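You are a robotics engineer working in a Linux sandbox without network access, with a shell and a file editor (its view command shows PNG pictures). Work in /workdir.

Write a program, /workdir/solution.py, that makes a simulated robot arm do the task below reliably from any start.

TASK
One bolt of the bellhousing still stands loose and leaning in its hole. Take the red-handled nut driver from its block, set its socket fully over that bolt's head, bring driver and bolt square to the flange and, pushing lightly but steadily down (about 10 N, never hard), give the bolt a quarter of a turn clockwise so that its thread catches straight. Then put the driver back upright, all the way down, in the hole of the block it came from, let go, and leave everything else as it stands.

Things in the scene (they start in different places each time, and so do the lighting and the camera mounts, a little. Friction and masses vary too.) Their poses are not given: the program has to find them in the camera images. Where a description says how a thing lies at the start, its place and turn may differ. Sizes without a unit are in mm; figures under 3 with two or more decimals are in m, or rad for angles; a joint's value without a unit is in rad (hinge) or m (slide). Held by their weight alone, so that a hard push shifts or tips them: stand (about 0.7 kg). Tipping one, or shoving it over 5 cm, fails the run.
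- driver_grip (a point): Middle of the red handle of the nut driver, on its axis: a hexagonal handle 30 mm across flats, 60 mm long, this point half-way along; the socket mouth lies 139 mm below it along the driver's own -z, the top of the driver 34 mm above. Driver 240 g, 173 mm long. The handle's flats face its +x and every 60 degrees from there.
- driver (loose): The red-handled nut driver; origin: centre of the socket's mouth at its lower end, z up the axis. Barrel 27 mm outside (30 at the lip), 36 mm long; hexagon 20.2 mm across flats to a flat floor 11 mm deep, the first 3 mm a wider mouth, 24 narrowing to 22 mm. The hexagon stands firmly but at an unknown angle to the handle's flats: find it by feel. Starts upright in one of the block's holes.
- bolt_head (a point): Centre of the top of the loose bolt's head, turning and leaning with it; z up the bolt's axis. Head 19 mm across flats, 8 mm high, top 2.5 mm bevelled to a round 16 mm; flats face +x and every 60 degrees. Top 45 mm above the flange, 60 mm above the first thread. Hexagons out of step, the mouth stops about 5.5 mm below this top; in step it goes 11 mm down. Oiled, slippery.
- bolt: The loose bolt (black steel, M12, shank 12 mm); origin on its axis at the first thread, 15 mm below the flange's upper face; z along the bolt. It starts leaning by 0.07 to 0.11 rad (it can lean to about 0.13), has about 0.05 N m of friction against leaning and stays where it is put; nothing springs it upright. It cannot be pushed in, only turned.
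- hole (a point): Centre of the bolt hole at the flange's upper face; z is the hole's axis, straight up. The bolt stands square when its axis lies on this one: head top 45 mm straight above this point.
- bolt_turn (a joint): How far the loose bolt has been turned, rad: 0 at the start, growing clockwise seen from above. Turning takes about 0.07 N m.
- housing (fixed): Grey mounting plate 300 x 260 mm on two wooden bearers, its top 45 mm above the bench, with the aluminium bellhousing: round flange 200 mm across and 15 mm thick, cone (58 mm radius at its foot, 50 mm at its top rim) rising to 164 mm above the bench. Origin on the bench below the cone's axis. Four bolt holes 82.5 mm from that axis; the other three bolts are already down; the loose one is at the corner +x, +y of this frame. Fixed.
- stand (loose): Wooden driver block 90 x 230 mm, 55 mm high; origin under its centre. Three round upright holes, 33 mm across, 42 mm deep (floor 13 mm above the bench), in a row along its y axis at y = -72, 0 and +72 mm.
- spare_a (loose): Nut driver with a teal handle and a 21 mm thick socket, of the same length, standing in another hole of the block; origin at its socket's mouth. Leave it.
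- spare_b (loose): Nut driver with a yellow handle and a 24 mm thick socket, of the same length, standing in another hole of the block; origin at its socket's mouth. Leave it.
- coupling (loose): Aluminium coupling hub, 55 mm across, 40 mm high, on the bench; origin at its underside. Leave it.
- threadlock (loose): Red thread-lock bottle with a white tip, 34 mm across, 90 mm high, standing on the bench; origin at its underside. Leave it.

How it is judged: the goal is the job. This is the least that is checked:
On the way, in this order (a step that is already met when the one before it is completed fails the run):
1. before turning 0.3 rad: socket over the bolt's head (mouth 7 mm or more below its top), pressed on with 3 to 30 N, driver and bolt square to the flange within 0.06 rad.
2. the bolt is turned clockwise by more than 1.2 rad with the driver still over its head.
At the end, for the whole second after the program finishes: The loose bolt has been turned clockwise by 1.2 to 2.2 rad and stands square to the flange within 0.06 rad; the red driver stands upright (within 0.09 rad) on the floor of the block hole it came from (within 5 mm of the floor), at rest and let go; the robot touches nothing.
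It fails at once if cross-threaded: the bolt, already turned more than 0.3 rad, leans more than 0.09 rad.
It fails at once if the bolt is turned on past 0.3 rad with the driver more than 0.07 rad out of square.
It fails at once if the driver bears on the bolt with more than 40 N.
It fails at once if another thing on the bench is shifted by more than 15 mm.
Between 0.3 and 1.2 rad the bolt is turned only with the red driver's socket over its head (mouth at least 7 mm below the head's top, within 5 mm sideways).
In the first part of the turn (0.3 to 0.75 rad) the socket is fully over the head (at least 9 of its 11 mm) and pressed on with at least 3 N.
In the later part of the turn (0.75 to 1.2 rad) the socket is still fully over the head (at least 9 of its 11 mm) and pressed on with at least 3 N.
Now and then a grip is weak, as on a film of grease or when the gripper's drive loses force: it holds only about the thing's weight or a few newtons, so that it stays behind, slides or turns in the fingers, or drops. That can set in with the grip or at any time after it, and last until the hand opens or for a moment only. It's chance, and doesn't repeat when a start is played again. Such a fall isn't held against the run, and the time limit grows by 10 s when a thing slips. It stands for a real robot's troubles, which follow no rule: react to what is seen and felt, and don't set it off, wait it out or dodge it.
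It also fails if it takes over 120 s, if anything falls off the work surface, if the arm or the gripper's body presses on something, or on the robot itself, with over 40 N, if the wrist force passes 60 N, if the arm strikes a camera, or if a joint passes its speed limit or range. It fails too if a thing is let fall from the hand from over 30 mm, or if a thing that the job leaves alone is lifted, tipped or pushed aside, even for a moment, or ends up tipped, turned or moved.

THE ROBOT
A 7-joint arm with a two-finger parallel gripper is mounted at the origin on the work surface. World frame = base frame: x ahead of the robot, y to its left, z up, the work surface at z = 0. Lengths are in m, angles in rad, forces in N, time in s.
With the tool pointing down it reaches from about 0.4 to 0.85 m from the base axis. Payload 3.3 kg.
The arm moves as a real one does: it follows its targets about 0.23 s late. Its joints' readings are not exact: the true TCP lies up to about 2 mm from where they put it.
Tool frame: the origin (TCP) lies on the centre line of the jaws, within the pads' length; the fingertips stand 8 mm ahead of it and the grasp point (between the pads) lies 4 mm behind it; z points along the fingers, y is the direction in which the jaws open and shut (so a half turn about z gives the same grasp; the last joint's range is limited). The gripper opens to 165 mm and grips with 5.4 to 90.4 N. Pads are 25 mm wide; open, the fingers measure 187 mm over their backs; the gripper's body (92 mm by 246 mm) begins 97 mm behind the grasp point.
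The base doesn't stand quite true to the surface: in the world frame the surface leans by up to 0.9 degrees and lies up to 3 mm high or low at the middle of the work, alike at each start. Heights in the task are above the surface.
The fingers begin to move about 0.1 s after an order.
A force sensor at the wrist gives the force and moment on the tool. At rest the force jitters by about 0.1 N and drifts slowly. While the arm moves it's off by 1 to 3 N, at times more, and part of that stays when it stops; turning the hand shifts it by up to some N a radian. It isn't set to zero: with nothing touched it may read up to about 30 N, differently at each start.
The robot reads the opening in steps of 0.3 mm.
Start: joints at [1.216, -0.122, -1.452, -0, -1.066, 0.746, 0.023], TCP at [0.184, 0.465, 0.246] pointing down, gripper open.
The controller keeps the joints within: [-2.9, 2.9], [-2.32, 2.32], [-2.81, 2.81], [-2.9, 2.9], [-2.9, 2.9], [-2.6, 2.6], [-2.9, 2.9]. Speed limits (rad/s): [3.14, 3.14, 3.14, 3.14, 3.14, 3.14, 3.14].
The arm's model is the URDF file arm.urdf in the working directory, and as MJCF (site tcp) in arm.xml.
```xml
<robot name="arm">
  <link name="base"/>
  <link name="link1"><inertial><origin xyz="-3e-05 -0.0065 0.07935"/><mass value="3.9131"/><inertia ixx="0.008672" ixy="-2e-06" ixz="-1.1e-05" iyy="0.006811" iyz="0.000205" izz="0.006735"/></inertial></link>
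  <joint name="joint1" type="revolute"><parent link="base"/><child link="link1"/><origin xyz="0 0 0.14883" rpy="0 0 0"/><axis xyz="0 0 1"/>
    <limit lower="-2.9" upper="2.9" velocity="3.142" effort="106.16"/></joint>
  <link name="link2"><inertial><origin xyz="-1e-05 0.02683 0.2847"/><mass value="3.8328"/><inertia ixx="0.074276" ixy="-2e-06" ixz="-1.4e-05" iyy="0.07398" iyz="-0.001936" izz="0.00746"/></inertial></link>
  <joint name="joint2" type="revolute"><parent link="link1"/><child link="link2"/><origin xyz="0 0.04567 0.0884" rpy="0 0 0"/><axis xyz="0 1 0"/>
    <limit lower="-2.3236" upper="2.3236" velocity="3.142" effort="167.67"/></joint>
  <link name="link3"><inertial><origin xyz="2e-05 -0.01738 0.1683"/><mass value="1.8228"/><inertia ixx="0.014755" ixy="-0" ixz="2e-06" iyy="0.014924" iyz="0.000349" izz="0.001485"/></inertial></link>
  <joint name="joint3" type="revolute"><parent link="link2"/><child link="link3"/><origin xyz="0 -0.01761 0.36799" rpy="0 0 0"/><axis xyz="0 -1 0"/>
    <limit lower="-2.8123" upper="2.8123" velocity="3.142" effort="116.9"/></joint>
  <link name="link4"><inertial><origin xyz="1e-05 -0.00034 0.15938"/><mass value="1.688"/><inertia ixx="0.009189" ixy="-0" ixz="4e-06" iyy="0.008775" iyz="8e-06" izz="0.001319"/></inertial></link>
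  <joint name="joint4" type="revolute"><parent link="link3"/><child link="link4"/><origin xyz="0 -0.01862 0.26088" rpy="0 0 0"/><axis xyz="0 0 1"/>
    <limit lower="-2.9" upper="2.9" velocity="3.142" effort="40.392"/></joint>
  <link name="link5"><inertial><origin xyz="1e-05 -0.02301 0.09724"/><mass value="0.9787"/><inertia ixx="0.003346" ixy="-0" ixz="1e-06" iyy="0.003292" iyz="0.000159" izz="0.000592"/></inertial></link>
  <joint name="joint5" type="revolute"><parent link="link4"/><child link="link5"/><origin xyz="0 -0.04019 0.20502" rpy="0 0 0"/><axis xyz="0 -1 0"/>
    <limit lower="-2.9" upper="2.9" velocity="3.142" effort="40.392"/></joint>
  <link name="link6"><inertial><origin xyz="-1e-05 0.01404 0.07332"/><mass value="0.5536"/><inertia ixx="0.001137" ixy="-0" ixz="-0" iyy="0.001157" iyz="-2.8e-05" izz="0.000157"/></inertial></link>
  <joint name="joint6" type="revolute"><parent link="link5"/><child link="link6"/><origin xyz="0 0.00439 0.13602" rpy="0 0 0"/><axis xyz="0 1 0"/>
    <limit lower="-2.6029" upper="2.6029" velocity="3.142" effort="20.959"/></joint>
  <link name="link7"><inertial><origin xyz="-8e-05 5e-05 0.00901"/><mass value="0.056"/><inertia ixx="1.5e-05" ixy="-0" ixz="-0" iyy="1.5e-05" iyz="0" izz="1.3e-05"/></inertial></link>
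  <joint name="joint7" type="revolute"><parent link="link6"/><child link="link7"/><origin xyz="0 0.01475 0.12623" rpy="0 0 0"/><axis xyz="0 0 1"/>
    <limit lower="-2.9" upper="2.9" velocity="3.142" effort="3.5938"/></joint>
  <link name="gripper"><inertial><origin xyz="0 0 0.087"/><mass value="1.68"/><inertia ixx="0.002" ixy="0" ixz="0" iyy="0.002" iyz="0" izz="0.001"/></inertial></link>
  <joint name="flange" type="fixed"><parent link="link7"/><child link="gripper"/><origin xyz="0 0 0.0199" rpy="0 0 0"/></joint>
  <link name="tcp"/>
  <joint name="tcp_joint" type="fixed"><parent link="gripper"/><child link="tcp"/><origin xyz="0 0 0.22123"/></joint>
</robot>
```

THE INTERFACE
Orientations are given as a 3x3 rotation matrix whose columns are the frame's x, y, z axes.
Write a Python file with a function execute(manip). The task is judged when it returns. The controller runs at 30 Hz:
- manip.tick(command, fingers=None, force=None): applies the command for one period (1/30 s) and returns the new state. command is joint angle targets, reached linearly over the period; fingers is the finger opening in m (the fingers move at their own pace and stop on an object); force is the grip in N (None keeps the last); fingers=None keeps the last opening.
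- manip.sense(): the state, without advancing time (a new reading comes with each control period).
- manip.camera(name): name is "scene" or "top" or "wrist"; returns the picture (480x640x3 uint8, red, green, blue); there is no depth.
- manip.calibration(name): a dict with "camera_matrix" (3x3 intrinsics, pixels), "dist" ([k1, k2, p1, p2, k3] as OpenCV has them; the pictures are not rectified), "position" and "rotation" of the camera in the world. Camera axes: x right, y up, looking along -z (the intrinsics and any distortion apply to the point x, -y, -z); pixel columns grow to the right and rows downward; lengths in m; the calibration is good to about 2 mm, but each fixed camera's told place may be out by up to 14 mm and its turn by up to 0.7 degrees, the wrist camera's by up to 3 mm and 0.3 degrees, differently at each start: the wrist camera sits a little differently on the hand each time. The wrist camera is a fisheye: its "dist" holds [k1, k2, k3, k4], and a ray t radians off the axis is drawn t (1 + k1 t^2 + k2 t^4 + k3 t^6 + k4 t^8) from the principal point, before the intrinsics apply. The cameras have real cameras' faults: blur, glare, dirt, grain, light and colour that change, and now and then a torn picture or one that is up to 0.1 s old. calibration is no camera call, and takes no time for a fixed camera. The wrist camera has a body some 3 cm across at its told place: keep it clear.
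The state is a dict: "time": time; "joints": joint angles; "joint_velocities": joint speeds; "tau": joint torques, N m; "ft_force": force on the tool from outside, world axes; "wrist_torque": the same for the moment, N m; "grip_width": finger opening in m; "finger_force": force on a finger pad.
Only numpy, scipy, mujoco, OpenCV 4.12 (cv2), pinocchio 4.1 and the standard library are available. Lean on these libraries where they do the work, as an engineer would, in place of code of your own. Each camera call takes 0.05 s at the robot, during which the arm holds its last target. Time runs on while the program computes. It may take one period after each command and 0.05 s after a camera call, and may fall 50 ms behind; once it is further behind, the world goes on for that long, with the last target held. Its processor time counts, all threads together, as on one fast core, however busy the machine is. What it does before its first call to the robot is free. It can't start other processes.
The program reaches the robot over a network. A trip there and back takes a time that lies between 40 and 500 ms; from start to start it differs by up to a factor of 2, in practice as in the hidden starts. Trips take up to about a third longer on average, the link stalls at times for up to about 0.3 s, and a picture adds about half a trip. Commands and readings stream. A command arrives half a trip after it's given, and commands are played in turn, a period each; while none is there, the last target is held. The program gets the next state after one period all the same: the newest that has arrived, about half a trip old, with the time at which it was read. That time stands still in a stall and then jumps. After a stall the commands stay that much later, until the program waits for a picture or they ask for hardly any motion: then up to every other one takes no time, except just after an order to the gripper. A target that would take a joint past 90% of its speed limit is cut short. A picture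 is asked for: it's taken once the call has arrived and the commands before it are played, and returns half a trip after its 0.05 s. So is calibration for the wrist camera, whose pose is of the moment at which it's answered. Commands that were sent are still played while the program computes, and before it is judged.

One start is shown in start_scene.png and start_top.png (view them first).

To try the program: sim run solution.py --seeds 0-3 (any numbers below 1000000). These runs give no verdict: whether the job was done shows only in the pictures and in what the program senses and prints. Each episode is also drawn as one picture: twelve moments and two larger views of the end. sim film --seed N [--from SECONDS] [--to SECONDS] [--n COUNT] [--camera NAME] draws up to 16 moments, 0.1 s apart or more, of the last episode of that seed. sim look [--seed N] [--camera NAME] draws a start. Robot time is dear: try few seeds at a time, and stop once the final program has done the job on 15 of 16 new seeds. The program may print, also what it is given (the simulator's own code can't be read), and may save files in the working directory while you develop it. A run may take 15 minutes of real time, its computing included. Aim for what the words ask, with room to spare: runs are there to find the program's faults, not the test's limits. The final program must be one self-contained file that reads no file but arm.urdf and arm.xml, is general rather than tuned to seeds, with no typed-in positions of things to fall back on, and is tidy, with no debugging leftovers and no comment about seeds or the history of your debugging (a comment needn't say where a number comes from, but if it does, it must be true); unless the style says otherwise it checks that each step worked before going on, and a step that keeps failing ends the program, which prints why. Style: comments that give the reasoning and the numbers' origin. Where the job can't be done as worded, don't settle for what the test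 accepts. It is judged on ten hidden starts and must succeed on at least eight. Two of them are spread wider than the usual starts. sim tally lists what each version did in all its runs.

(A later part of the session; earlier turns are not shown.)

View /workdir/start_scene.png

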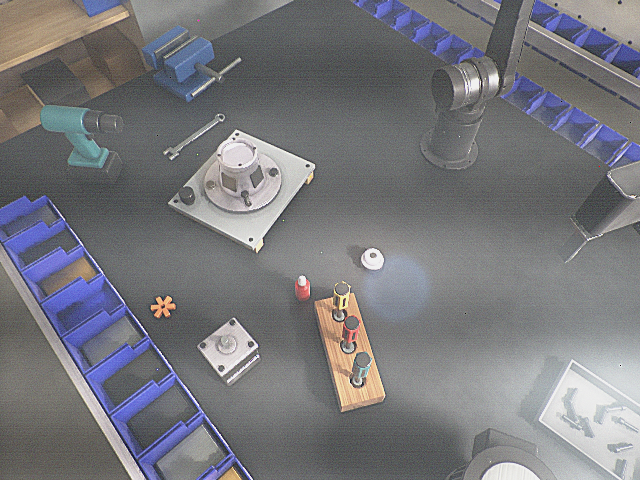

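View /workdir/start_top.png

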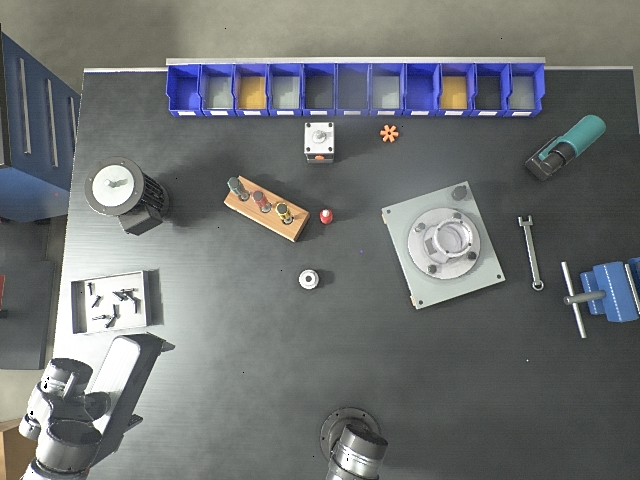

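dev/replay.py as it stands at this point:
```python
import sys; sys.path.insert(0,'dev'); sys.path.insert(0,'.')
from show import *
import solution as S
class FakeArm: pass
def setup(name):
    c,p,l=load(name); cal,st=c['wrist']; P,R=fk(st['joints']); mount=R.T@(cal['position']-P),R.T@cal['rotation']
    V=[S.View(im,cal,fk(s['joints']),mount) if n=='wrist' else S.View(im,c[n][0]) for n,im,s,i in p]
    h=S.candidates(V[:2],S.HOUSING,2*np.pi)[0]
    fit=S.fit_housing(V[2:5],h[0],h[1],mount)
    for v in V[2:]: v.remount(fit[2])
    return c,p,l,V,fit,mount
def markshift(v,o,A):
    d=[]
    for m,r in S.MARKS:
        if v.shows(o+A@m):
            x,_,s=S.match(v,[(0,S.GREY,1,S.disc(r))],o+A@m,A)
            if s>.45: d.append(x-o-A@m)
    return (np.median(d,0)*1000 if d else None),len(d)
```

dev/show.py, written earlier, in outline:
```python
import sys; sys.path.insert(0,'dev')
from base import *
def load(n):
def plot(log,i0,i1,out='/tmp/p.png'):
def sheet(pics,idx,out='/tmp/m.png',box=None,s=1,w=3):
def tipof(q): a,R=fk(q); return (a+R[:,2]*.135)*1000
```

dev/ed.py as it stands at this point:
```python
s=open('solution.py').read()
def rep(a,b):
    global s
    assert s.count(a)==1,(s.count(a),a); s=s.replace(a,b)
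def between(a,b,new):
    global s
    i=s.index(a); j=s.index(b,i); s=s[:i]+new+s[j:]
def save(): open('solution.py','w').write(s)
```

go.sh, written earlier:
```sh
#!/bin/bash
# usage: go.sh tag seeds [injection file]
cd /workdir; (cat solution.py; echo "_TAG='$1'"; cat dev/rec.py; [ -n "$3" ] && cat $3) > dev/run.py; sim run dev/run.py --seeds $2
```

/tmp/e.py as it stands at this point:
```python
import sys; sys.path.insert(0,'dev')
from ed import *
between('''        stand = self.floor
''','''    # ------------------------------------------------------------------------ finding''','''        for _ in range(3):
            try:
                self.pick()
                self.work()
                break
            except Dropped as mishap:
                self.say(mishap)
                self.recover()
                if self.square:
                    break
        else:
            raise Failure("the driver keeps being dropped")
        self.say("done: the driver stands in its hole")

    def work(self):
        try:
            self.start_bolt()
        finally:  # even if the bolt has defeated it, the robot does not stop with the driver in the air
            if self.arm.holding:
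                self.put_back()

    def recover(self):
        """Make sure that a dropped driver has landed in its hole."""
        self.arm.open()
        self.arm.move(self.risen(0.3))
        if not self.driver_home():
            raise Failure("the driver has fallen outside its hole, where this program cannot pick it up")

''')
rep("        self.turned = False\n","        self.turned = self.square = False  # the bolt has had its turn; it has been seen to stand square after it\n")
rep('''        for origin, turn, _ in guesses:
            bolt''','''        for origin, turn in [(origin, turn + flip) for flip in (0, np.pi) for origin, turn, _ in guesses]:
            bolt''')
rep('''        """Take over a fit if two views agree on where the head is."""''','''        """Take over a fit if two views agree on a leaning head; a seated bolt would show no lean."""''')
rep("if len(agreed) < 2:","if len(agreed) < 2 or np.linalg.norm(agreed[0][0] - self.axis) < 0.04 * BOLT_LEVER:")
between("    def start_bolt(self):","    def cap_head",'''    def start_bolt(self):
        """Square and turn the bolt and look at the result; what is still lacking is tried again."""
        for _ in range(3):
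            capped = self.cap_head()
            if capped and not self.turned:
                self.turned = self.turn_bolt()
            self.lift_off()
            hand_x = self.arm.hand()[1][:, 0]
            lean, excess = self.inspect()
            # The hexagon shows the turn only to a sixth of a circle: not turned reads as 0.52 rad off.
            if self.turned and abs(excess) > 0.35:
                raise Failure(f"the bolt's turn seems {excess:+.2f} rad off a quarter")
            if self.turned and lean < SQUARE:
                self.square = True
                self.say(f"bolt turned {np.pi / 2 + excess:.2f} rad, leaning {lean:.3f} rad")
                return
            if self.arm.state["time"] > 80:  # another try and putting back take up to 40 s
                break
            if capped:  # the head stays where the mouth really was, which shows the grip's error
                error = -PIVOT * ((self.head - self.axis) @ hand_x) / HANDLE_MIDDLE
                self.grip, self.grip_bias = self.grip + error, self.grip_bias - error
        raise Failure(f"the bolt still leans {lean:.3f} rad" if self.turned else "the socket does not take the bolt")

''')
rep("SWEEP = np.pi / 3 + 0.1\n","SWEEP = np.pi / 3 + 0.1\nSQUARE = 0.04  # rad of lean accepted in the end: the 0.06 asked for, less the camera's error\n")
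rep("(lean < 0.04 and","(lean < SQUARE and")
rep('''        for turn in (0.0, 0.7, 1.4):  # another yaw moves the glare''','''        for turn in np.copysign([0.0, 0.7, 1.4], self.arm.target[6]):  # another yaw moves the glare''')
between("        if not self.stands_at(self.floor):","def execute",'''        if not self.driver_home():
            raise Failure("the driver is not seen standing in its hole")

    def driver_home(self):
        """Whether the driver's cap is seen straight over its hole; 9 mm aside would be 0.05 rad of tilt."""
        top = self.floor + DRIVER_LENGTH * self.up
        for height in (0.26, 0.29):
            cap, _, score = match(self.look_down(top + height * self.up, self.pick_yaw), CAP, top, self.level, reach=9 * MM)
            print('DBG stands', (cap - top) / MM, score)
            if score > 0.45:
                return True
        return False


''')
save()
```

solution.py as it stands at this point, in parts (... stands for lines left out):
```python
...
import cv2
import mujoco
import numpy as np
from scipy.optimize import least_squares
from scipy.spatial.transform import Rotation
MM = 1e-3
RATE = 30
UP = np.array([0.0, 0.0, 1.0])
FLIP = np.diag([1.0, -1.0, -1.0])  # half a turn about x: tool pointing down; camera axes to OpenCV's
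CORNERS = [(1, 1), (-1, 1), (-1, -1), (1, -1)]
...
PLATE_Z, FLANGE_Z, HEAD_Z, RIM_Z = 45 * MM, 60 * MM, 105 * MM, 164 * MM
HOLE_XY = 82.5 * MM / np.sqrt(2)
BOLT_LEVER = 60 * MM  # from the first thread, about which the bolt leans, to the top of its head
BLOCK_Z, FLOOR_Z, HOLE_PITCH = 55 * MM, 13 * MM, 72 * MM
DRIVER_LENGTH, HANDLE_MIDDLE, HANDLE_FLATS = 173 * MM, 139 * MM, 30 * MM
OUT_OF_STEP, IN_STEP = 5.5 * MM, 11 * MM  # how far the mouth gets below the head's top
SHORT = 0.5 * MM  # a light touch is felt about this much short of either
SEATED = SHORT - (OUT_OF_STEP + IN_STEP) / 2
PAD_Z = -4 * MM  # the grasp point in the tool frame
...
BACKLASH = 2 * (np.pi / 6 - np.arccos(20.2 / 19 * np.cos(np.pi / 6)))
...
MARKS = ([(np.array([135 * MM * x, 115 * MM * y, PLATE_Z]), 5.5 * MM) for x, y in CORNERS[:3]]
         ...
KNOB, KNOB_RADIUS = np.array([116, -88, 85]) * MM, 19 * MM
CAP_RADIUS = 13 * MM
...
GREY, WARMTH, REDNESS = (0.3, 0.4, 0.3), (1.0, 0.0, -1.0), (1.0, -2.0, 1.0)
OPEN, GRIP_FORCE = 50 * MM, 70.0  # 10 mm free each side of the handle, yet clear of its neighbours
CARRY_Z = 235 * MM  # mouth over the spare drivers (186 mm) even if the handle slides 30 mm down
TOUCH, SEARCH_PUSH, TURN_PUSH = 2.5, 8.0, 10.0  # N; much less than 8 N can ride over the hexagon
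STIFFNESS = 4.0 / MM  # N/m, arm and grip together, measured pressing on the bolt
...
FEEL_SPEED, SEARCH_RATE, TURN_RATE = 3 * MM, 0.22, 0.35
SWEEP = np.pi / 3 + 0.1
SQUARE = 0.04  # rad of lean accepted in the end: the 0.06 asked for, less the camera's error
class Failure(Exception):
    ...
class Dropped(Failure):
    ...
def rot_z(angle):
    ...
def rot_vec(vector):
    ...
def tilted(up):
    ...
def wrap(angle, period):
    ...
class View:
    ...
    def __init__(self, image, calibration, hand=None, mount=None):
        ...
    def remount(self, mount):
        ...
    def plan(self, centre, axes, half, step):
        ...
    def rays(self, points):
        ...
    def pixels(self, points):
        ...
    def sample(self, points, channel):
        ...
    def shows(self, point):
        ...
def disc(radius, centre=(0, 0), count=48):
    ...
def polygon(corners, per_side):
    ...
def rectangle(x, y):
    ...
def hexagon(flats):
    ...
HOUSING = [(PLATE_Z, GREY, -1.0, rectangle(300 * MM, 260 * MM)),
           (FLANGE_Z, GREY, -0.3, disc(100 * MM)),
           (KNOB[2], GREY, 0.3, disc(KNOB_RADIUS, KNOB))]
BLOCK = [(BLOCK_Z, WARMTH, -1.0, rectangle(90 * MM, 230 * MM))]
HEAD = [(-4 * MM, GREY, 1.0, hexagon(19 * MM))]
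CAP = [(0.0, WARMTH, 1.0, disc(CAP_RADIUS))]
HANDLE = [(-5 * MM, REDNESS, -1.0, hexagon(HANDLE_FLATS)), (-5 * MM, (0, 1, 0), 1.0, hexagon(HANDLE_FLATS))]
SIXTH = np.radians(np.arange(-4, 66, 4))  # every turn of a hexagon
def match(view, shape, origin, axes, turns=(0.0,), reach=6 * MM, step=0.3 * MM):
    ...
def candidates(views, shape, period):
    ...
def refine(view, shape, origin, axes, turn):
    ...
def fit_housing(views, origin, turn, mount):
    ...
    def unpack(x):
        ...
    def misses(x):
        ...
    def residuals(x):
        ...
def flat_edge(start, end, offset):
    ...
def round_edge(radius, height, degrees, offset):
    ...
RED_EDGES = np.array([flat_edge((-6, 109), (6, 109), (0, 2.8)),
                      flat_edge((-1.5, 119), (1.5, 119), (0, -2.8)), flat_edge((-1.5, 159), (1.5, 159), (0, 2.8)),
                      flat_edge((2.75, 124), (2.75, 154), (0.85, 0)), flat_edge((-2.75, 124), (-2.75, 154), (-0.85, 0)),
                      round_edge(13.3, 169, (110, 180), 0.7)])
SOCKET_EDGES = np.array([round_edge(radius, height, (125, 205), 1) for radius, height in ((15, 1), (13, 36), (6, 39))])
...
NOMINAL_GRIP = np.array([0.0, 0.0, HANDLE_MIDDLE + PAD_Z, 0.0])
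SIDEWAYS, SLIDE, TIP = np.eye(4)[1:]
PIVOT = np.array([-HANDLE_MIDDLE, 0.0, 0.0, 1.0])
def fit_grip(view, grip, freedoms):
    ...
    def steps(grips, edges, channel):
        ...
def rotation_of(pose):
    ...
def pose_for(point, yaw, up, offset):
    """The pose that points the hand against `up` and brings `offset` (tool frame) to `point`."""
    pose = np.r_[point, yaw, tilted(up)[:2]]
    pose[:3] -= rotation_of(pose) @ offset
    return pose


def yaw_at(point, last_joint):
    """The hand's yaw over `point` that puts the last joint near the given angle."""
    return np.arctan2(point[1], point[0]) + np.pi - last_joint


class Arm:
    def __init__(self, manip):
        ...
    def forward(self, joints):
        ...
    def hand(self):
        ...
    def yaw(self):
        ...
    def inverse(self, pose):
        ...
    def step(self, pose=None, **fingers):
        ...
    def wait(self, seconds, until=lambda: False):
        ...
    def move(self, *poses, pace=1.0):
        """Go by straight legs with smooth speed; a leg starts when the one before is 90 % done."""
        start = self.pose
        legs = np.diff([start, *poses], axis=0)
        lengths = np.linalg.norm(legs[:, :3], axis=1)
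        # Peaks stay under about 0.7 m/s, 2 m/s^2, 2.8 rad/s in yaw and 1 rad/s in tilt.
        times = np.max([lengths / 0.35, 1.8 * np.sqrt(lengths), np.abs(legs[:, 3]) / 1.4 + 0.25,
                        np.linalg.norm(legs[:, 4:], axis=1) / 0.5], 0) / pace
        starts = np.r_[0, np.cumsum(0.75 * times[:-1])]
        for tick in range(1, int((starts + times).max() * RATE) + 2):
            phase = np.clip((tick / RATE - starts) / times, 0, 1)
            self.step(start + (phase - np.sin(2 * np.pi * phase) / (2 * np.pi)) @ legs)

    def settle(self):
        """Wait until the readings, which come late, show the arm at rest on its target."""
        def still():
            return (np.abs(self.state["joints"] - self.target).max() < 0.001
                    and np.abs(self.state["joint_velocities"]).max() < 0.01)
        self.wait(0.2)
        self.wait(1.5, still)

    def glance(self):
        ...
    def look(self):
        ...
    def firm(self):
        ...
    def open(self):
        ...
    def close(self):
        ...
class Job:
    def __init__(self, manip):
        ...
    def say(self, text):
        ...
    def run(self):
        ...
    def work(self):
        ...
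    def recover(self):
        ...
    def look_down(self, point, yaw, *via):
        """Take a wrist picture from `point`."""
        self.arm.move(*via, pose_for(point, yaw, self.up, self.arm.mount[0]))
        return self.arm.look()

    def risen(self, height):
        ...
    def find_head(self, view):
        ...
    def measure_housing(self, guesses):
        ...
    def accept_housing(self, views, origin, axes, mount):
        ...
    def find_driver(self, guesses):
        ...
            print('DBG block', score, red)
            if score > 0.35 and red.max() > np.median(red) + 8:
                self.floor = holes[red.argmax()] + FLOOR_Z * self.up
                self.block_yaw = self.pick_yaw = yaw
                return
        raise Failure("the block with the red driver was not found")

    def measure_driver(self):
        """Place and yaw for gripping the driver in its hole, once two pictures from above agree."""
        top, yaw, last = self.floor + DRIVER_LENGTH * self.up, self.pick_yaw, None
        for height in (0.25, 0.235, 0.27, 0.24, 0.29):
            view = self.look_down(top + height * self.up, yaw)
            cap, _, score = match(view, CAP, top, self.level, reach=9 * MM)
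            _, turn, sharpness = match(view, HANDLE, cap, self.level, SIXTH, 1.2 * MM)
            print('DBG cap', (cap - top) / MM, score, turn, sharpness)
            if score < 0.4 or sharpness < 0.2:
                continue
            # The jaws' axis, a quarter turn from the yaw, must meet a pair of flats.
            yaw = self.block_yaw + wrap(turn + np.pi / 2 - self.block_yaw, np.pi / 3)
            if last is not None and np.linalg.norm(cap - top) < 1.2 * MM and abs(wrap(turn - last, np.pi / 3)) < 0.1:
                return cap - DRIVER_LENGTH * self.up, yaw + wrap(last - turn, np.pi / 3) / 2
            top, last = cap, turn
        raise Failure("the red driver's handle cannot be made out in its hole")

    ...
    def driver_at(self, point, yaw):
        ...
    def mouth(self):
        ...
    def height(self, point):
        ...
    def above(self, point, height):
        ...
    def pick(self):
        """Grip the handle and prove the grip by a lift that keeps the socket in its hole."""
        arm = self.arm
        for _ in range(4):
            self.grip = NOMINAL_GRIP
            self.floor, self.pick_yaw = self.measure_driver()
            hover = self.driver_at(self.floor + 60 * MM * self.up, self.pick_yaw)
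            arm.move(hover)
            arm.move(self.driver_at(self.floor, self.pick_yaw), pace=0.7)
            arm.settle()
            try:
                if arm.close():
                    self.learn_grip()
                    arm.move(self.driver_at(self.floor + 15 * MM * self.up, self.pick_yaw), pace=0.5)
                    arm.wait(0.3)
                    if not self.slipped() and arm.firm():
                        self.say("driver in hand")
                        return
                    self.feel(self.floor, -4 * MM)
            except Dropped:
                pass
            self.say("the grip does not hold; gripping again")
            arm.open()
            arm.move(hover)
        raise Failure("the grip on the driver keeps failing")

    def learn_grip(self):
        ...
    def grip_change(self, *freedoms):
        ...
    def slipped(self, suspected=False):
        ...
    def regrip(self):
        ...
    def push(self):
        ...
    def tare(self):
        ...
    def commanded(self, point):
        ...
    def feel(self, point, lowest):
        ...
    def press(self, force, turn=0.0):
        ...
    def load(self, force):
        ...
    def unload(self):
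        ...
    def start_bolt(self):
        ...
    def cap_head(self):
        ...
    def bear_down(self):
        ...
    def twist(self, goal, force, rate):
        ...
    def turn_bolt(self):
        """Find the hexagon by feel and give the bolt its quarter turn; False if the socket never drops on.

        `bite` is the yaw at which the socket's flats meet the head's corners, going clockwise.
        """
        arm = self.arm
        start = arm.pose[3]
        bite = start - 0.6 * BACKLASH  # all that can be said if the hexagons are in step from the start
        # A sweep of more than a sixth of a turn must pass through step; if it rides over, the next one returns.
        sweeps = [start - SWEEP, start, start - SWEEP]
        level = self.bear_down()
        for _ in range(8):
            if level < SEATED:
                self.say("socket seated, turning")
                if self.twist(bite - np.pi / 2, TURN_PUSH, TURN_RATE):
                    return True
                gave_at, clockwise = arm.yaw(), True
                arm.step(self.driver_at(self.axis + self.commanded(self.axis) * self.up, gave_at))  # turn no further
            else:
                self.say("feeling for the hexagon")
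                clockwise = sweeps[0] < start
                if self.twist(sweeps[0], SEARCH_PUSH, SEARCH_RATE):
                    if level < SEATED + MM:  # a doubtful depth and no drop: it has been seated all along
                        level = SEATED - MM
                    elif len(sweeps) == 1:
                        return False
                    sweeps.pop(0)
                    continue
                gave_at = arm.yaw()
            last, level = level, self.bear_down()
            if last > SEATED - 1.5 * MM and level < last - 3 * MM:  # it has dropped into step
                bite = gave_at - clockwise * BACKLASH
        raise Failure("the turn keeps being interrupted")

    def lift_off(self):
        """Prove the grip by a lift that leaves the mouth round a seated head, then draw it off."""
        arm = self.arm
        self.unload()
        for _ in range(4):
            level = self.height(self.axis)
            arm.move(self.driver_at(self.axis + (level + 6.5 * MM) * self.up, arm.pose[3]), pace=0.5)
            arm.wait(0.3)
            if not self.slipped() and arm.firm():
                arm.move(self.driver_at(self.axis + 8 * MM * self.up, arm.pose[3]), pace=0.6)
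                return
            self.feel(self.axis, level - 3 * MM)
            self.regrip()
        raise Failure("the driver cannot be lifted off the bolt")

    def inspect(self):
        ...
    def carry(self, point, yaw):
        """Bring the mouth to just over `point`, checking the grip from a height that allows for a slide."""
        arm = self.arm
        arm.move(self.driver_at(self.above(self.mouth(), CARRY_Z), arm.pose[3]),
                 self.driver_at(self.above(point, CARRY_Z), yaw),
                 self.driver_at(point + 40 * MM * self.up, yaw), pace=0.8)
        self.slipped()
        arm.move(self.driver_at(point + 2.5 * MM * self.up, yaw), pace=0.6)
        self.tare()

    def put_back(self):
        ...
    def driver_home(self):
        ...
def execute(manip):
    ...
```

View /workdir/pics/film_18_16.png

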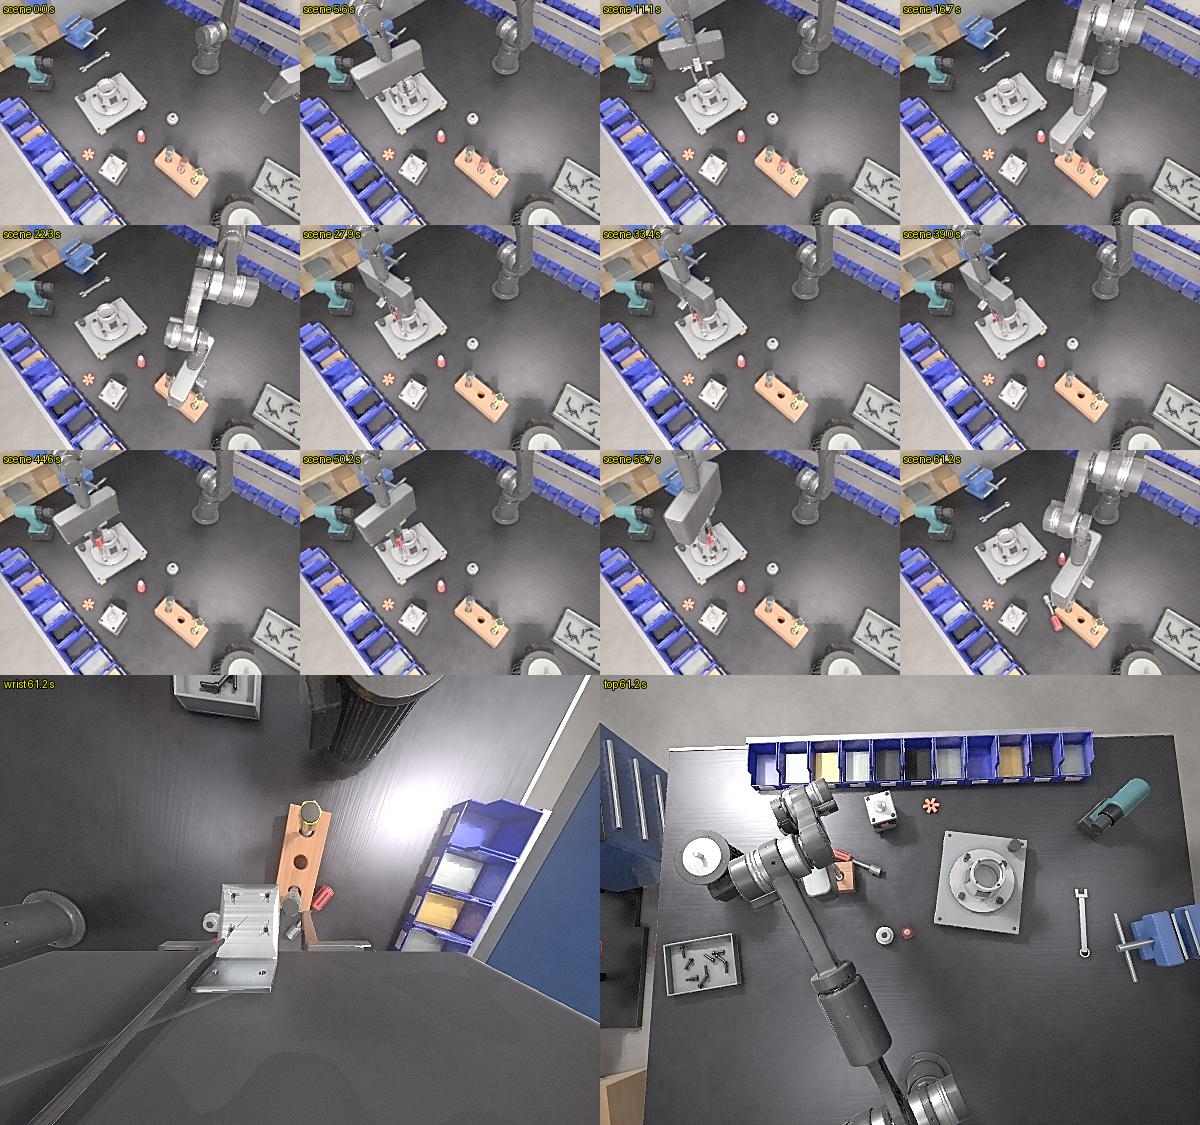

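```bash
cd /workdir; cat > /tmp/t.py <<'E'
import sys; sys.path.insert(0,'dev')
from replay import *
import glob
for n in ['i_3675490','a_3768876','b_3651636','i_3958864','d_3743748','a_3889713']:
    c,p,l,V,fit,m0=setup(n); v=V[-1]; top=np.r_[v.position[:2],.186]
    cap,_,s=S.match(v,S.CAP,top,np.eye(3),reach=.009)
    print(n,round(s,2),[round(S.match(v,sh,cap,np.eye(3),S.SIXTH,.0012)[2],2) for sh in (S.HANDLE,S.HANDLE[:1],S.HANDLE[1:])])
# spares seen from above, for comparison
c,p,l,V,fit,m0=setup('e1_3583743') if 0 else setup('a_3768876')
for dy in (1,2):
    v=V[5]; top=np.array([.6355,.2512,.186])+dy*.072*np.array([0,1,0]); cap,_,s=S.match(v,S.CAP,top,np.eye(3),reach=.012)
    print('spare',round(s,2),[round(S.match(v,sh,cap,np.eye(3),S.SIXTH,.0012)[2],2) for sh in (S.HANDLE,S.HANDLE[:1],S.HANDLE[1:])])
E
python3 /tmp/t.py
cat > dev/reach.py <<'E'
import sys; sys.path.insert(0,'dev'); sys.path.insert(0,'.')
from show import *
import solution as S, itertools
cal=load('a_3768876')[0]['wrist'][0]
class F:
    def __init__(s): s.q=np.array([1.218,-0.1201,-1.452,0.0018,-1.0671,0.7483,0.023]); s.Q=[]
    def sense(s): return dict(joints=s.q,joint_velocities=np.zeros(7),grip_width=.03,time=0,ft_force=np.zeros(3))
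    def calibration(s,n): return cal
    def tick(s,q,**k): s.q=q.copy(); s.Q.append(s.q); return s.sense()
V=[];QQ=[]
for b,d,by,j in itertools.product([(.38,0),(.40,-.28),(.76,.08),(.74,-.32)],[(.33,.18),(.34,.55),(.74,.2),(.66,.52)],(-.9,0,.9),(-2.7,-.3)):
    f=F(); J=S.Job(f); a=J.arm; J.bench=np.zeros(3); U=S.UP; b=np.r_[b,0]; d=np.r_[d,0]
    go=lambda p,y,*v:a.move(*v,S.pose_for(p,y,U,a.mount[0]))
    try:
        go(b+.47*U,S.yaw_at(b,1.5),J.risen(.29)); go(b+.42*U,S.yaw_at(b,.1)); go(b+.42*U,S.yaw_at(b,-1.3))
        y=S.yaw_at(d,0)+S.wrap(by+np.pi/2-S.yaw_at(d,0),np.pi); go(d+S.rot_z(y)@[.06,-.04,.47],y,J.risen(.27)); y+=.5*np.sign(j+1)
        go(d+.43*U,y); a.move(J.driver_at(d+.013*U,y)); yb=S.yaw_at(b,j); J.slipped=lambda:0
        J.carry(b+.105*U,yb); a.move(J.driver_at(b+.095*U,yb-2.96),pace=.5); go(b+.555*U,a.pose[3],J.driver_at(b+.215*U,a.pose[3])); J.carry(d+.055*U,y)
    except S.Failure as e: print(b,d,by,j,e)
    Q=np.array(f.Q); V.append(np.abs(np.diff(Q,axis=0)).max(0)*30/3.14); QQ+=[Q.min(0),Q.max(0)]
print(np.max(V,0)); print(np.min(QQ,0),np.max(QQ,0))
E
python3 dev/reach.py
```

```text
i_3675490 0.69 [np.float32(0.13), np.float32(0.18), np.float32(0.08)]
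a_3768876 0.78 [np.float32(0.45), np.float32(0.44), np.float32(0.47)]
b_3651636 0.73 [np.float32(0.33), np.float32(0.51), np.float32(0.2)]
i_3958864 0.77 [np.float32(0.57), np.float32(0.53), np.float32(0.61)]
d_3743748 0.77 [np.float32(0.51), np.float32(0.41), np.float32(0.62)]
a_3889713 0.77 [np.float32(0.47), np.float32(0.45), np.float32(0.48)]
spare 0.61 [np.float32(0.1), np.float32(0.0), np.float32(0.21)]
spare 0.25 [np.float32(0.03), np.float32(-0.04), np.float32(0.14)]
[0.38 0.   0.  ] [0.66 0.52 0.  ] -0.9 -2.7 the arm cannot reach [0.66  0.52  0.357 3.312]
[0.38 0.   0.  ] [0.66 0.52 0.  ] -0.9 -0.3 the arm cannot reach [0.66  0.52  0.357 4.312]
[0.38 0.   0.  ] [0.66 0.52 0.  ] 0 -2.7 the arm cannot reach [0.66  0.52  0.357 4.212]
[0.38 0.   0.  ] [0.66 0.52 0.  ] 0 -0.3 the arm cannot reach [0.66  0.52  0.357 5.212]
[0.38 0.   0.  ] [0.66 0.52 0.  ] 0.9 -2.7 the arm cannot reach [0.66  0.52  0.357 1.971]
[0.38 0.   0.  ] [0.66 0.52 0.  ] 0.9 -0.3 the arm cannot reach [0.66  0.52  0.357 2.971]
[ 0.4  -0.28  0.  ] [0.66 0.52 0.  ] -0.9 -2.7 the arm cannot reach [0.66  0.52  0.357 3.312]
[ 0.4  -0.28  0.  ] [0.66 0.52 0.  ] -0.9 -0.3 the arm cannot reach [0.66  0.52  0.357 4.312]
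[ 0.4  -0.28  0.  ] [0.66 0.52 0.  ] 0 -2.7 the arm cannot reach [0.66  0.52  0.357 4.212]
[ 0.4  -0.28  0.  ] [0.66 0.52 0.  ] 0 -0.3 the arm cannot reach [0.66  0.52  0.357 5.212]
[ 0.4  -0.28  0.  ] [0.66 0.52 0.  ] 0.9 -2.7 the arm cannot reach [0.66  0.52  0.357 1.971]
[ 0.4  -0.28  0.  ] [0.66 0.52 0.  ] 0.9 -0.3 the arm cannot reach [0.66  0.52  0.357 2.971]
[0.76 0.08 0.  ] [0.33 0.18 0.  ] -0.9 -0.3 the arm cannot reach [0.833 0.1   0.359 0.586]
[0.76 0.08 0.  ] [0.33 0.18 0.  ] 0 -0.3 the arm cannot reach [0.833 0.1   0.359 0.586]
[0.76 0.08 0.  ] [0.33 0.18 0.  ] 0.9 -0.3 the arm cannot reach [0.833 0.1   0.359 0.586]
[0.76 0.08 0.  ] [0.34 0.55 0.  ] -0.9 -0.3 the arm cannot reach [0.833 0.1   0.359 0.586]
[0.76 0.08 0.  ] [0.34 0.55 0.  ] 0 -0.3 the arm cannot reach [0.833 0.1   0.359 0.586]
[0.76 0.08 0.  ] [0.34 0.55 0.  ] 0.9 -0.3 the arm cannot reach [0.833 0.1   0.359 0.586]
[0.76 0.08 0.  ] [0.74 0.2  0.  ] -0.9 -0.3 the arm cannot reach [0.833 0.1   0.359 0.586]
[0.76 0.08 0.  ] [0.74 0.2  0.  ] 0 -0.3 the arm cannot reach [0.833 0.1   0.359 0.586]
[0.76 0.08 0.  ] [0.74 0.2  0.  ] 0.9 -0.3 the arm cannot reach [0.833 0.1   0.359 0.586]
[0.76 0.08 0.  ] [0.66 0.52 0.  ] -0.9 -2.7 the arm cannot reach [0.66  0.52  0.357 3.312]
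[0.76 0.08 0.  ] [0.66 0.52 0.  ] -0.9 -0.3 the arm cannot reach [0.66  0.52  0.357 4.312]
[0.76 0.08 0.  ] [0.66 0.52 0.  ] 0 -2.7 the arm cannot reach [0.66  0.52  0.357 4.212]
[0.76 0.08 0.  ] [0.66 0.52 0.  ] 0 -0.3 the arm cannot reach [0.66  0.52  0.357 5.212]
[0.76 0.08 0.  ] [0.66 0.52 0.  ] 0.9 -2.7 the arm cannot reach [0.66  0.52  0.357 1.971]
[0.76 0.08 0.  ] [0.66 0.52 0.  ] 0.9 -0.3 the arm cannot reach [0.66  0.52  0.357 2.971]
[ 0.74 -0.32  0.  ] [0.33 0.18 0.  ] -0.9 -0.3 the arm cannot reach [ 0.782 -0.33   0.352  0.073]
[ 0.74 -0.32  0.  ] [0.33 0.18 0.  ] 0 -0.3 the arm cannot reach [ 0.782 -0.33   0.352  0.073]
[ 0.74 -0.32  0.  ] [0.33 0.18 0.  ] 0.9 -0.3 the arm cannot reach [ 0.782 -0.33   0.352  0.073]
[ 0.74 -0.32  0.  ] [0.34 0.55 0.  ] -0.9 -0.3 the arm cannot reach [ 0.782 -0.33   0.352  0.073]
[ 0.74 -0.32  0.  ] [0.34 0.55 0.  ] 0 -0.3 the arm cannot reach [ 0.782 -0.33   0.352  0.073]
[ 0.74 -0.32  0.  ] [0.34 0.55 0.  ] 0.9 -0.3 the arm cannot reach [ 0.782 -0.33   0.352  0.073]
[ 0.74 -0.32  0.  ] [0.74 0.2  0.  ] -0.9 -0.3 the arm cannot reach [ 0.782 -0.33   0.352  0.073]
[ 0.74 -0.32  0.  ] [0.74 0.2  0.  ] 0 -0.3 the arm cannot reach [ 0.782 -0.33   0.352  0.073]
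[ 0.74 -0.32  0.  ] [0.74 0.2  0.  ] 0.9 -0.3 the arm cannot reach [ 0.782 -0.33   0.352  0.073]
[ 0.74 -0.32  0.  ] [0.66 0.52 0.  ] -0.9 -2.7 the arm cannot reach [0.66  0.52  0.357 3.312]
[ 0.74 -0.32  0.  ] [0.66 0.52 0.  ] -0.9 -0.3 the arm cannot reach [0.66  0.52  0.357 4.312]
[ 0.74 -0.32  0.  ] [0.66 0.52 0.  ] 0 -2.7 the arm cannot reach [0.66  0.52  0.357 4.212]
[ 0.74 -0.32  0.  ] [0.66 0.52 0.  ] 0 -0.3 the arm cannot reach [0.66  0.52  0.357 5.212]
[ 0.74 -0.32  0.  ] [0.66 0.52 0.  ] 0.9 -2.7 the arm cannot reach [0.66  0.52  0.357 1.971]
[ 0.74 -0.32  0.  ] [0.66 0.52 0.  ] 0.9 -0.3 the arm cannot reach [0.66  0.52  0.357 2.971]
[0.8529 0.7326 0.7183 0.0018 1.8283 1.795  1.2362]
[-0.725  -0.7991 -1.8836 -0.002  -1.4049  0.5435 -2.6856] [ 1.2278  1.1375  0.0428  0.0018 -0.1025  2.0145  2.7128]
```

```bash
cd /workdir; cat > /tmp/e.py <<'E'
import sys; sys.path.insert(0,'dev')
from ed import *
between("        for tick in range(1, int((starts","    def settle",'''

        def pose_at(time):
            phase = np.clip((time - starts) / times, 0, 1)
            return start + (phase - np.sin(2 * np.pi * phase) / (2 * np.pi)) @ legs

        clock = 0.0
        while clock < (starts + times).max():
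            # The clock slows wherever a joint would pass 2.3 rad/s, three quarters of its limit.
            speed = np.abs(self.inverse(pose_at(clock + 1 / RATE)) - self.target).max() * RATE
            clock += 1 / RATE / max(1.0, speed / 2.3)
            self.step(pose_at(clock))

'''[1:])
rep('''def yaw_at(''','''def within_reach(pose):
    """A pose in the air, drawn towards the base if the arm would have to stretch straight for it."""
    # From the model: 0.97 m from shoulder to wrist, and the wrist is level with the shoulder at z = -0.13.
    limit = np.sqrt(0.955 ** 2 - (pose[2] + 0.13) ** 2)
    return np.r_[pose[:2] * min(1.0, limit / np.linalg.norm(pose[:2])), pose[2:]]


def yaw_at(''')
rep("self.arm.move(*via, pose_for(point, yaw, self.up, self.arm.mount[0]))","self.arm.move(*via, within_reach(pose_for(point, yaw, self.up, self.arm.mount[0])))")
between('''        arm.move(self.driver_at(self.above(self.mouth(), CARRY_Z), arm.pose[3]),''','''        self.slipped()
        arm.move(self.driver_at(point + 2.5''','''        rise = self.driver_at(self.above(self.mouth(), CARRY_Z), arm.pose[3])
        straight = [] if np.allclose(rise, within_reach(rise)) else [self.risen(0.26)]  # out of the hole first
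        arm.move(*straight, within_reach(rise), within_reach(self.driver_at(self.above(point, CARRY_Z), yaw)),
                 self.driver_at(point + 40 * MM * self.up, yaw), pace=0.8)
''')
rep('''        bite = start - 0.6 * BACKLASH  # all that can be said if the hexagons are in step from the start''','''        bite = start - BACKLASH  # if in step from the start: rather a little too much turn than too little''')
between("    def measure_driver(self):","            # The jaws' axis, a quarter",'''    def see_handle(self, top, height, yaw):
        """The red handle's cap and turn, looking down from `height` over `top`, or None."""
        view = self.look_down(top + height * self.up, yaw)
        cap, _, score = match(view, CAP, top, self.level, reach=9 * MM)
        _, turn, red_score = match(view, HANDLE, cap, self.level, SIXTH, 1.2 * MM)
        print('DBG cap', (cap - top) / MM, score, turn, red_score)
        # An empty hole passes for the cap, but scores about 0.13 for the hexagon; the handle, 0.3 even in glare.
        return (cap, turn) if score > 0.4 and red_score > 0.21 else None

    def measure_driver(self):
        """Place and yaw for gripping the driver in its hole, once two pictures from above agree."""
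        top, yaw, last = self.floor + DRIVER_LENGTH * self.up, self.pick_yaw, None
        for height in (0.25, 0.235, 0.27, 0.24, 0.29, 0.25):
            seen = self.see_handle(top, height, yaw)
            if seen is None:
                yaw += np.copysign(0.5, self.arm.target[6])  # another yaw moves the glare
                continue
            cap, turn = seen
''')
between("        for height in (0.26, 0.29):","def execute",'''        return any(self.see_handle(top, height, self.pick_yaw) for height in (0.26, 0.29))


''')
save()
E
python3 /tmp/e.py; python3 dev/reach.py; time dev/go.sh e 20-27 | grep -v 'DBG slip\|DBG rim None\|drawn'
```

```text
[ 0.74 -0.32  0.  ] [0.33 0.18 0.  ] -0.9 -0.3 the arm cannot reach [ 0.778 -0.329  0.351  0.073]
[ 0.74 -0.32  0.  ] [0.33 0.18 0.  ] 0 -0.3 the arm cannot reach [ 0.778 -0.329  0.351  0.073]
[ 0.74 -0.32  0.  ] [0.33 0.18 0.  ] 0.9 -0.3 the arm cannot reach [ 0.778 -0.329  0.351  0.073]
[ 0.74 -0.32  0.  ] [0.34 0.55 0.  ] -0.9 -0.3 the arm cannot reach [ 0.778 -0.329  0.351  0.073]
[ 0.74 -0.32  0.  ] [0.34 0.55 0.  ] 0 -0.3 the arm cannot reach [ 0.778 -0.329  0.351  0.073]
[ 0.74 -0.32  0.  ] [0.34 0.55 0.  ] 0.9 -0.3 the arm cannot reach [ 0.778 -0.329  0.351  0.073]
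[ 0.74 -0.32  0.  ] [0.74 0.2  0.  ] -0.9 -0.3 the arm cannot reach [ 0.778 -0.329  0.351  0.073]
[ 0.74 -0.32  0.  ] [0.74 0.2  0.  ] 0 -0.3 the arm cannot reach [ 0.778 -0.329  0.351  0.073]
[ 0.74 -0.32  0.  ] [0.74 0.2  0.  ] 0.9 -0.3 the arm cannot reach [ 0.778 -0.329  0.351  0.073]
[ 0.74 -0.32  0.  ] [0.66 0.52 0.  ] -0.9 -0.3 the arm cannot reach [ 0.777 -0.329  0.351  0.073]
[ 0.74 -0.32  0.  ] [0.66 0.52 0.  ] 0 -0.3 the arm cannot reach [ 0.777 -0.329  0.351  0.073]
[ 0.74 -0.32  0.  ] [0.66 0.52 0.  ] 0.9 -0.3 the arm cannot reach [ 0.778 -0.329  0.351  0.073]
[0.7286 0.5364 0.6254 0.0018 0.748  0.7358 0.7407]
[-0.725  -0.799  -1.8836 -0.002  -1.689   0.2301 -2.6856] [ 1.2278  1.1375  0.07    0.0018 -0.1497  1.935   2.7128]
seed 20: ran (65.05 s, 1.71 s of it while the program computed)
  peaks (forces smoothed over 0.04 s; joint_speed as a share of its limit): {'wrist_N': 9.49, 'joint_speed': 0.67}
  printed:
      10.6 s  bolt found, leaning 0.077 rad
    DBG block 0.85583794 [ 1.2676 -0.9227 63.2687]
    DBG cap [ 0.1373 -0.3211  0.002 ] 0.7972424 0.7742224279058099 0.52925515
    DBG cap [ 0.0184  0.1359 -0.001 ] 0.8022612 0.7734025170680261 0.53262746
    DBG grip [-0.      0.      0.1351  0.0001] [ 0.     -0.0004  0.0001  0.    ]
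      23.0 s  driver in hand
    DBG first touch -0.009648603914193489
    DBG touch 0.010455318795782946 False 0 True
      36.8 s  socket seated, turning
    DBG after [ 0.5201  0.5494 -0.0046] 0.1237381914479937 0.76583177
      48.2 s  bolt turned 1.69 rad, leaning 0.013 rad
    DBG floor -2.8518526509922815e-05
    DBG cap [ 0.2952 -0.2439  0.0012] 0.7966714 0.7738764354265327 0.51851714
      63.6 s  done: the driver stands in its hole
    saved data/e_3951884.pkl
seed 21: ran (69.5 s, 1.79 s of it while the program computed)
  peaks (forces smoothed over 0.04 s; joint_speed as a share of its limit): {'wrist_N': 10.07, 'joint_speed': 0.69}
  printed:
      11.4 s  bolt found, leaning 0.077 rad
    DBG block 0.8316382 [ 2.9829  7.9343 53.1144]
    DBG cap [ 1.1895  1.6518 -0.0174] 0.73926437 0.6298445832700776 0.5404347
    DBG cap [ 0.0625  0.0453 -0.0005] 0.7464589 0.6328116418593425 0.56044286
    DBG grip [ 0.      0.      0.1344 -0.    ] [ 0.      0.     -0.0007  0.    ]
      23.0 s  driver in hand
    DBG first touch -0.005282721672203136
    DBG touch 0.006240501924218541 False 0 True
      35.4 s  feeling for the hexagon
    DBG touch 0.01148526719907596 False 0 True
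      41.4 s  socket seated, turning
    DBG after [-0.0355 -0.3207  0.0029] -0.03230295958308338 0.75809073
      52.4 s  bolt turned 1.54 rad, leaning 0.005 rad
    DBG floor -1.2913089011791788e-05
    DBG cap [ 0.0898 -0.0191 -0.    ] 0.7771121 0.6271032291436429 0.58019114
      68.0 s  done: the driver stands in its hole
    saved data/e_3940886.pkl
seed 22: ran (66.47 s, 1.42 s of it while the program computed)
  peaks (forces smoothed over 0.04 s; joint_speed as a share of its limit): {'wrist_N': 8.03, 'joint_speed': 0.68}
  printed:
      10.1 s  bolt found, leaning 0.080 rad
    DBG block 0.8364158 [ 1.0639  8.0952 58.0656]
    DBG cap [-0.1682  0.3374 -0.0025] 0.74269664 0.175243065426481 0.5664741
    DBG cap [-0.0436  0.0533 -0.0004] 0.73773986 0.17360701274803425 0.5318739
    DBG grip [-0.0001  0.      0.1351  0.0003] [ 0.     -0.0003  0.      0.    ]
      22.8 s  driver in hand
    DBG first touch -0.005147475514811433
    DBG touch 0.00626405404075512 False 0 True
      35.2 s  feeling for the hexagon
    DBG touch 0.011352964727975617 False 0 True
      39.1 s  socket seated, turning
    DBG after [ 0.3088  0.5998 -0.0056] -0.027744124297825246 0.7582942
      49.7 s  bolt turned 1.54 rad, leaning 0.011 rad
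    DBG floor 3.1867682391962696e-06
    DBG cap [ 0.3981 -0.0655 -0.0001] 0.75160724 0.17026078412786333 0.5384209
      65.0 s  done: the driver stands in its hole
    saved data/e_3615560.pkl
seed 23: ran (69.91 s, 1.82 s of it while the program computed)
  peaks (forces smoothed over 0.04 s; joint_speed as a share of its limit): {'wrist_N': 8.89, 'joint_speed': 0.7}
  printed:
      10.7 s  bolt found, leaning 0.080 rad
    DBG block 0.7751417 [-2.2017 -0.3082 72.4288]
    DBG cap [ 0.1527  0.0346 -0.0006] 0.7651607 0.7346377928718876 0.61580396
    DBG cap [ 0.1996 -0.3417  0.0016] 0.7696018 0.7313530874340867 0.6292895
    DBG grip [ 0.      0.      0.1351 -0.    ] [ 0.     -0.0001  0.0001  0.    ]
      23.7 s  driver in hand
    DBG first touch -0.004460913392838973
    DBG touch 0.004841718888521236 False 0 True
      35.7 s  feeling for the hexagon
    DBG touch 0.010119815905469497 False 0 True
      41.0 s  socket seated, turning
    DBG after [ 0.976   0.321  -0.0041] -0.051231716216484036 0.8039917
      52.4 s  bolt turned 1.52 rad, leaning 0.017 rad
    DBG floor -1.0262362980858792e-05
    DBG cap [ 0.0486  0.1699 -0.0011] 0.75921136 0.7312988608969846 0.61257577
      68.4 s  done: the driver stands in its hole
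    saved data/e_3841701.pkl
seed 24: ran (66.27 s, 1.66 s of it while the program computed)
  peaks (forces smoothed over 0.04 s; joint_speed as a share of its limit): {'wrist_N': 10.23, 'joint_speed': 0.7}
  printed:
      10.8 s  bolt found, leaning 0.081 rad
    DBG block 0.72509074 [42.8439 13.2543  2.8446]
    DBG cap [ 0.8093  2.5514 -0.0155] 0.67949927 0.8848619225150791 0.4866003
    DBG cap [ 0.1145  0.023  -0.0003] 0.702644 0.8822852933544815 0.46716538
    DBG grip [-0.      0.      0.1335  0.0001] [ 0.     -0.0007 -0.0015  0.    ]
      21.5 s  driver in hand
    DBG first touch -0.004234067830900805
    DBG touch 0.004770573493472636 False 0 True
      33.0 s  feeling for the hexagon
    DBG touch 0.010096326464435737 False 0 True
      37.1 s  socket seated, turning
    DBG after [ 1.3349  0.1274 -0.0028] -0.166506739835787 0.8308644
      48.5 s  bolt turned 1.40 rad, leaning 0.022 rad
    DBG floor -3.1581425820068315e-05
    DBG cap [ 0.2404  0.0381 -0.0006] 0.70228016 0.8871985217988658 0.49843335
      64.7 s  done: the driver stands in its hole
    saved data/e_3807970.pkl
seed 25: ran (71.75 s, 1.88 s of it while the program computed)
  peaks (forces smoothed over 0.04 s; joint_speed as a share of its limit): {'wrist_N': 10.58, 'joint_speed': 0.7}
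  printed:
      11.2 s  bolt found, leaning 0.063 rad
    DBG block 0.87219816 [-1.07   59.2624 -1.1268]
    DBG cap [-0.1174  1.6653 -0.0108] 0.8090607 0.31552895823593147 0.5633458
    DBG cap [-0.17   -0.0134  0.0003] 0.7937943 0.31417825494590834 0.5460552
    DBG grip [-0.      0.      0.1357  0.0002] [ 0.     -0.0004  0.0005  0.    ]
      24.9 s  driver in hand
    DBG first touch -0.005894670261450616
    DBG touch 0.005856892537241778 False 0 True
      37.8 s  feeling for the hexagon
    DBG touch 0.01122153649820721 False 0 True
      42.2 s  socket seated, turning
    DBG after [ 0.8741  0.4052 -0.004 ] -0.09528252442511953 0.7891207
      53.8 s  bolt turned 1.48 rad, leaning 0.016 rad
    DBG floor -2.3372477340154907e-05
    DBG cap [ 0.2167  0.0802 -0.0009] 0.77522767 0.3182305083770053 0.51443815
      70.2 s  done: the driver stands in its hole
    saved data/e_3677574.pkl
seed 26: ran (68.01 s, 1.9 s of it while the program computed)
  peaks (forces smoothed over 0.04 s; joint_speed as a share of its limit): {'wrist_N': 8.18, 'joint_speed': 0.7}
  printed:
      10.2 s  bolt found, leaning 0.094 rad
    DBG block 0.77816176 [-12.2464   1.7736  53.0349]
    DBG cap [ 0.8265  0.8142 -0.0075] 0.78327084 0.8855125410917639 0.5640337
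    DBG cap [-0.163  -0.1116  0.0012] 0.79668677 0.8838406106400067 0.5632523
    DBG grip [ 0.0001  0.      0.1356 -0.    ] [ 0.     -0.0001  0.0006  0.    ]
      22.9 s  driver in hand
    DBG first touch -0.004358805473460624
    DBG touch 0.005346129697655622 False 0 True
      34.9 s  feeling for the hexagon
    DBG touch 0.010702464893416912 False 0 True
      39.8 s  socket seated, turning
    DBG after [ 0.424   0.7703 -0.006 ] -0.026966581774641285 0.7440676
      50.8 s  bolt turned 1.54 rad, leaning 0.015 rad
    DBG floor -3.4115359878123776e-05
    DBG cap [ 0.1247 -0.0634  0.    ] 0.7717929 0.8897336992732153 0.5430614
      66.5 s  done: the driver stands in its hole
    saved data/e_3917848.pkl
seed 27: ran (71.44 s, 1.29 s of it while the program computed)
  peaks (forces smoothed over 0.04 s; joint_speed as a share of its limit): {'wrist_N': 11.4, 'joint_speed': 0.7}
  printed:
      11.3 s  bolt found, leaning 0.101 rad
    DBG block 0.8658756 [ 5.2668  1.464  80.5608]
    DBG cap [-0.1186 -0.0366  0.0006] 0.79228604 0.023205258582512888 0.5855994
    DBG cap [-0.0562  0.067  -0.0005] 0.7961771 0.020621195457403606 0.58044255
    DBG grip [0.     0.     0.1348 0.0001] [ 0.     -0.0001 -0.0002  0.    ]
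      25.4 s  driver in hand
    DBG first touch -0.005013773086923865
    DBG touch 0.006389237872625799 False 0 True
      38.2 s  feeling for the hexagon
    DBG touch 0.011443350815977265 False 0 True
      42.6 s  socket seated, turning
    DBG after [ 0.6023 -0.6338  0.0042] -0.01977199063121715 0.7440237
      53.8 s  bolt turned 1.55 rad, leaning 0.015 rad
    DBG floor -2.246831787416724e-05
    DBG cap [ 0.4412 -0.2216  0.001 ] 0.78922236 0.022023749245493836 0.5555212
      69.9 s  done: the driver stands in its hole
    saved data/e_3767920.pkl
8 run

real	4m3.705s
user	0m0.037s
sys	0m0.014s
```

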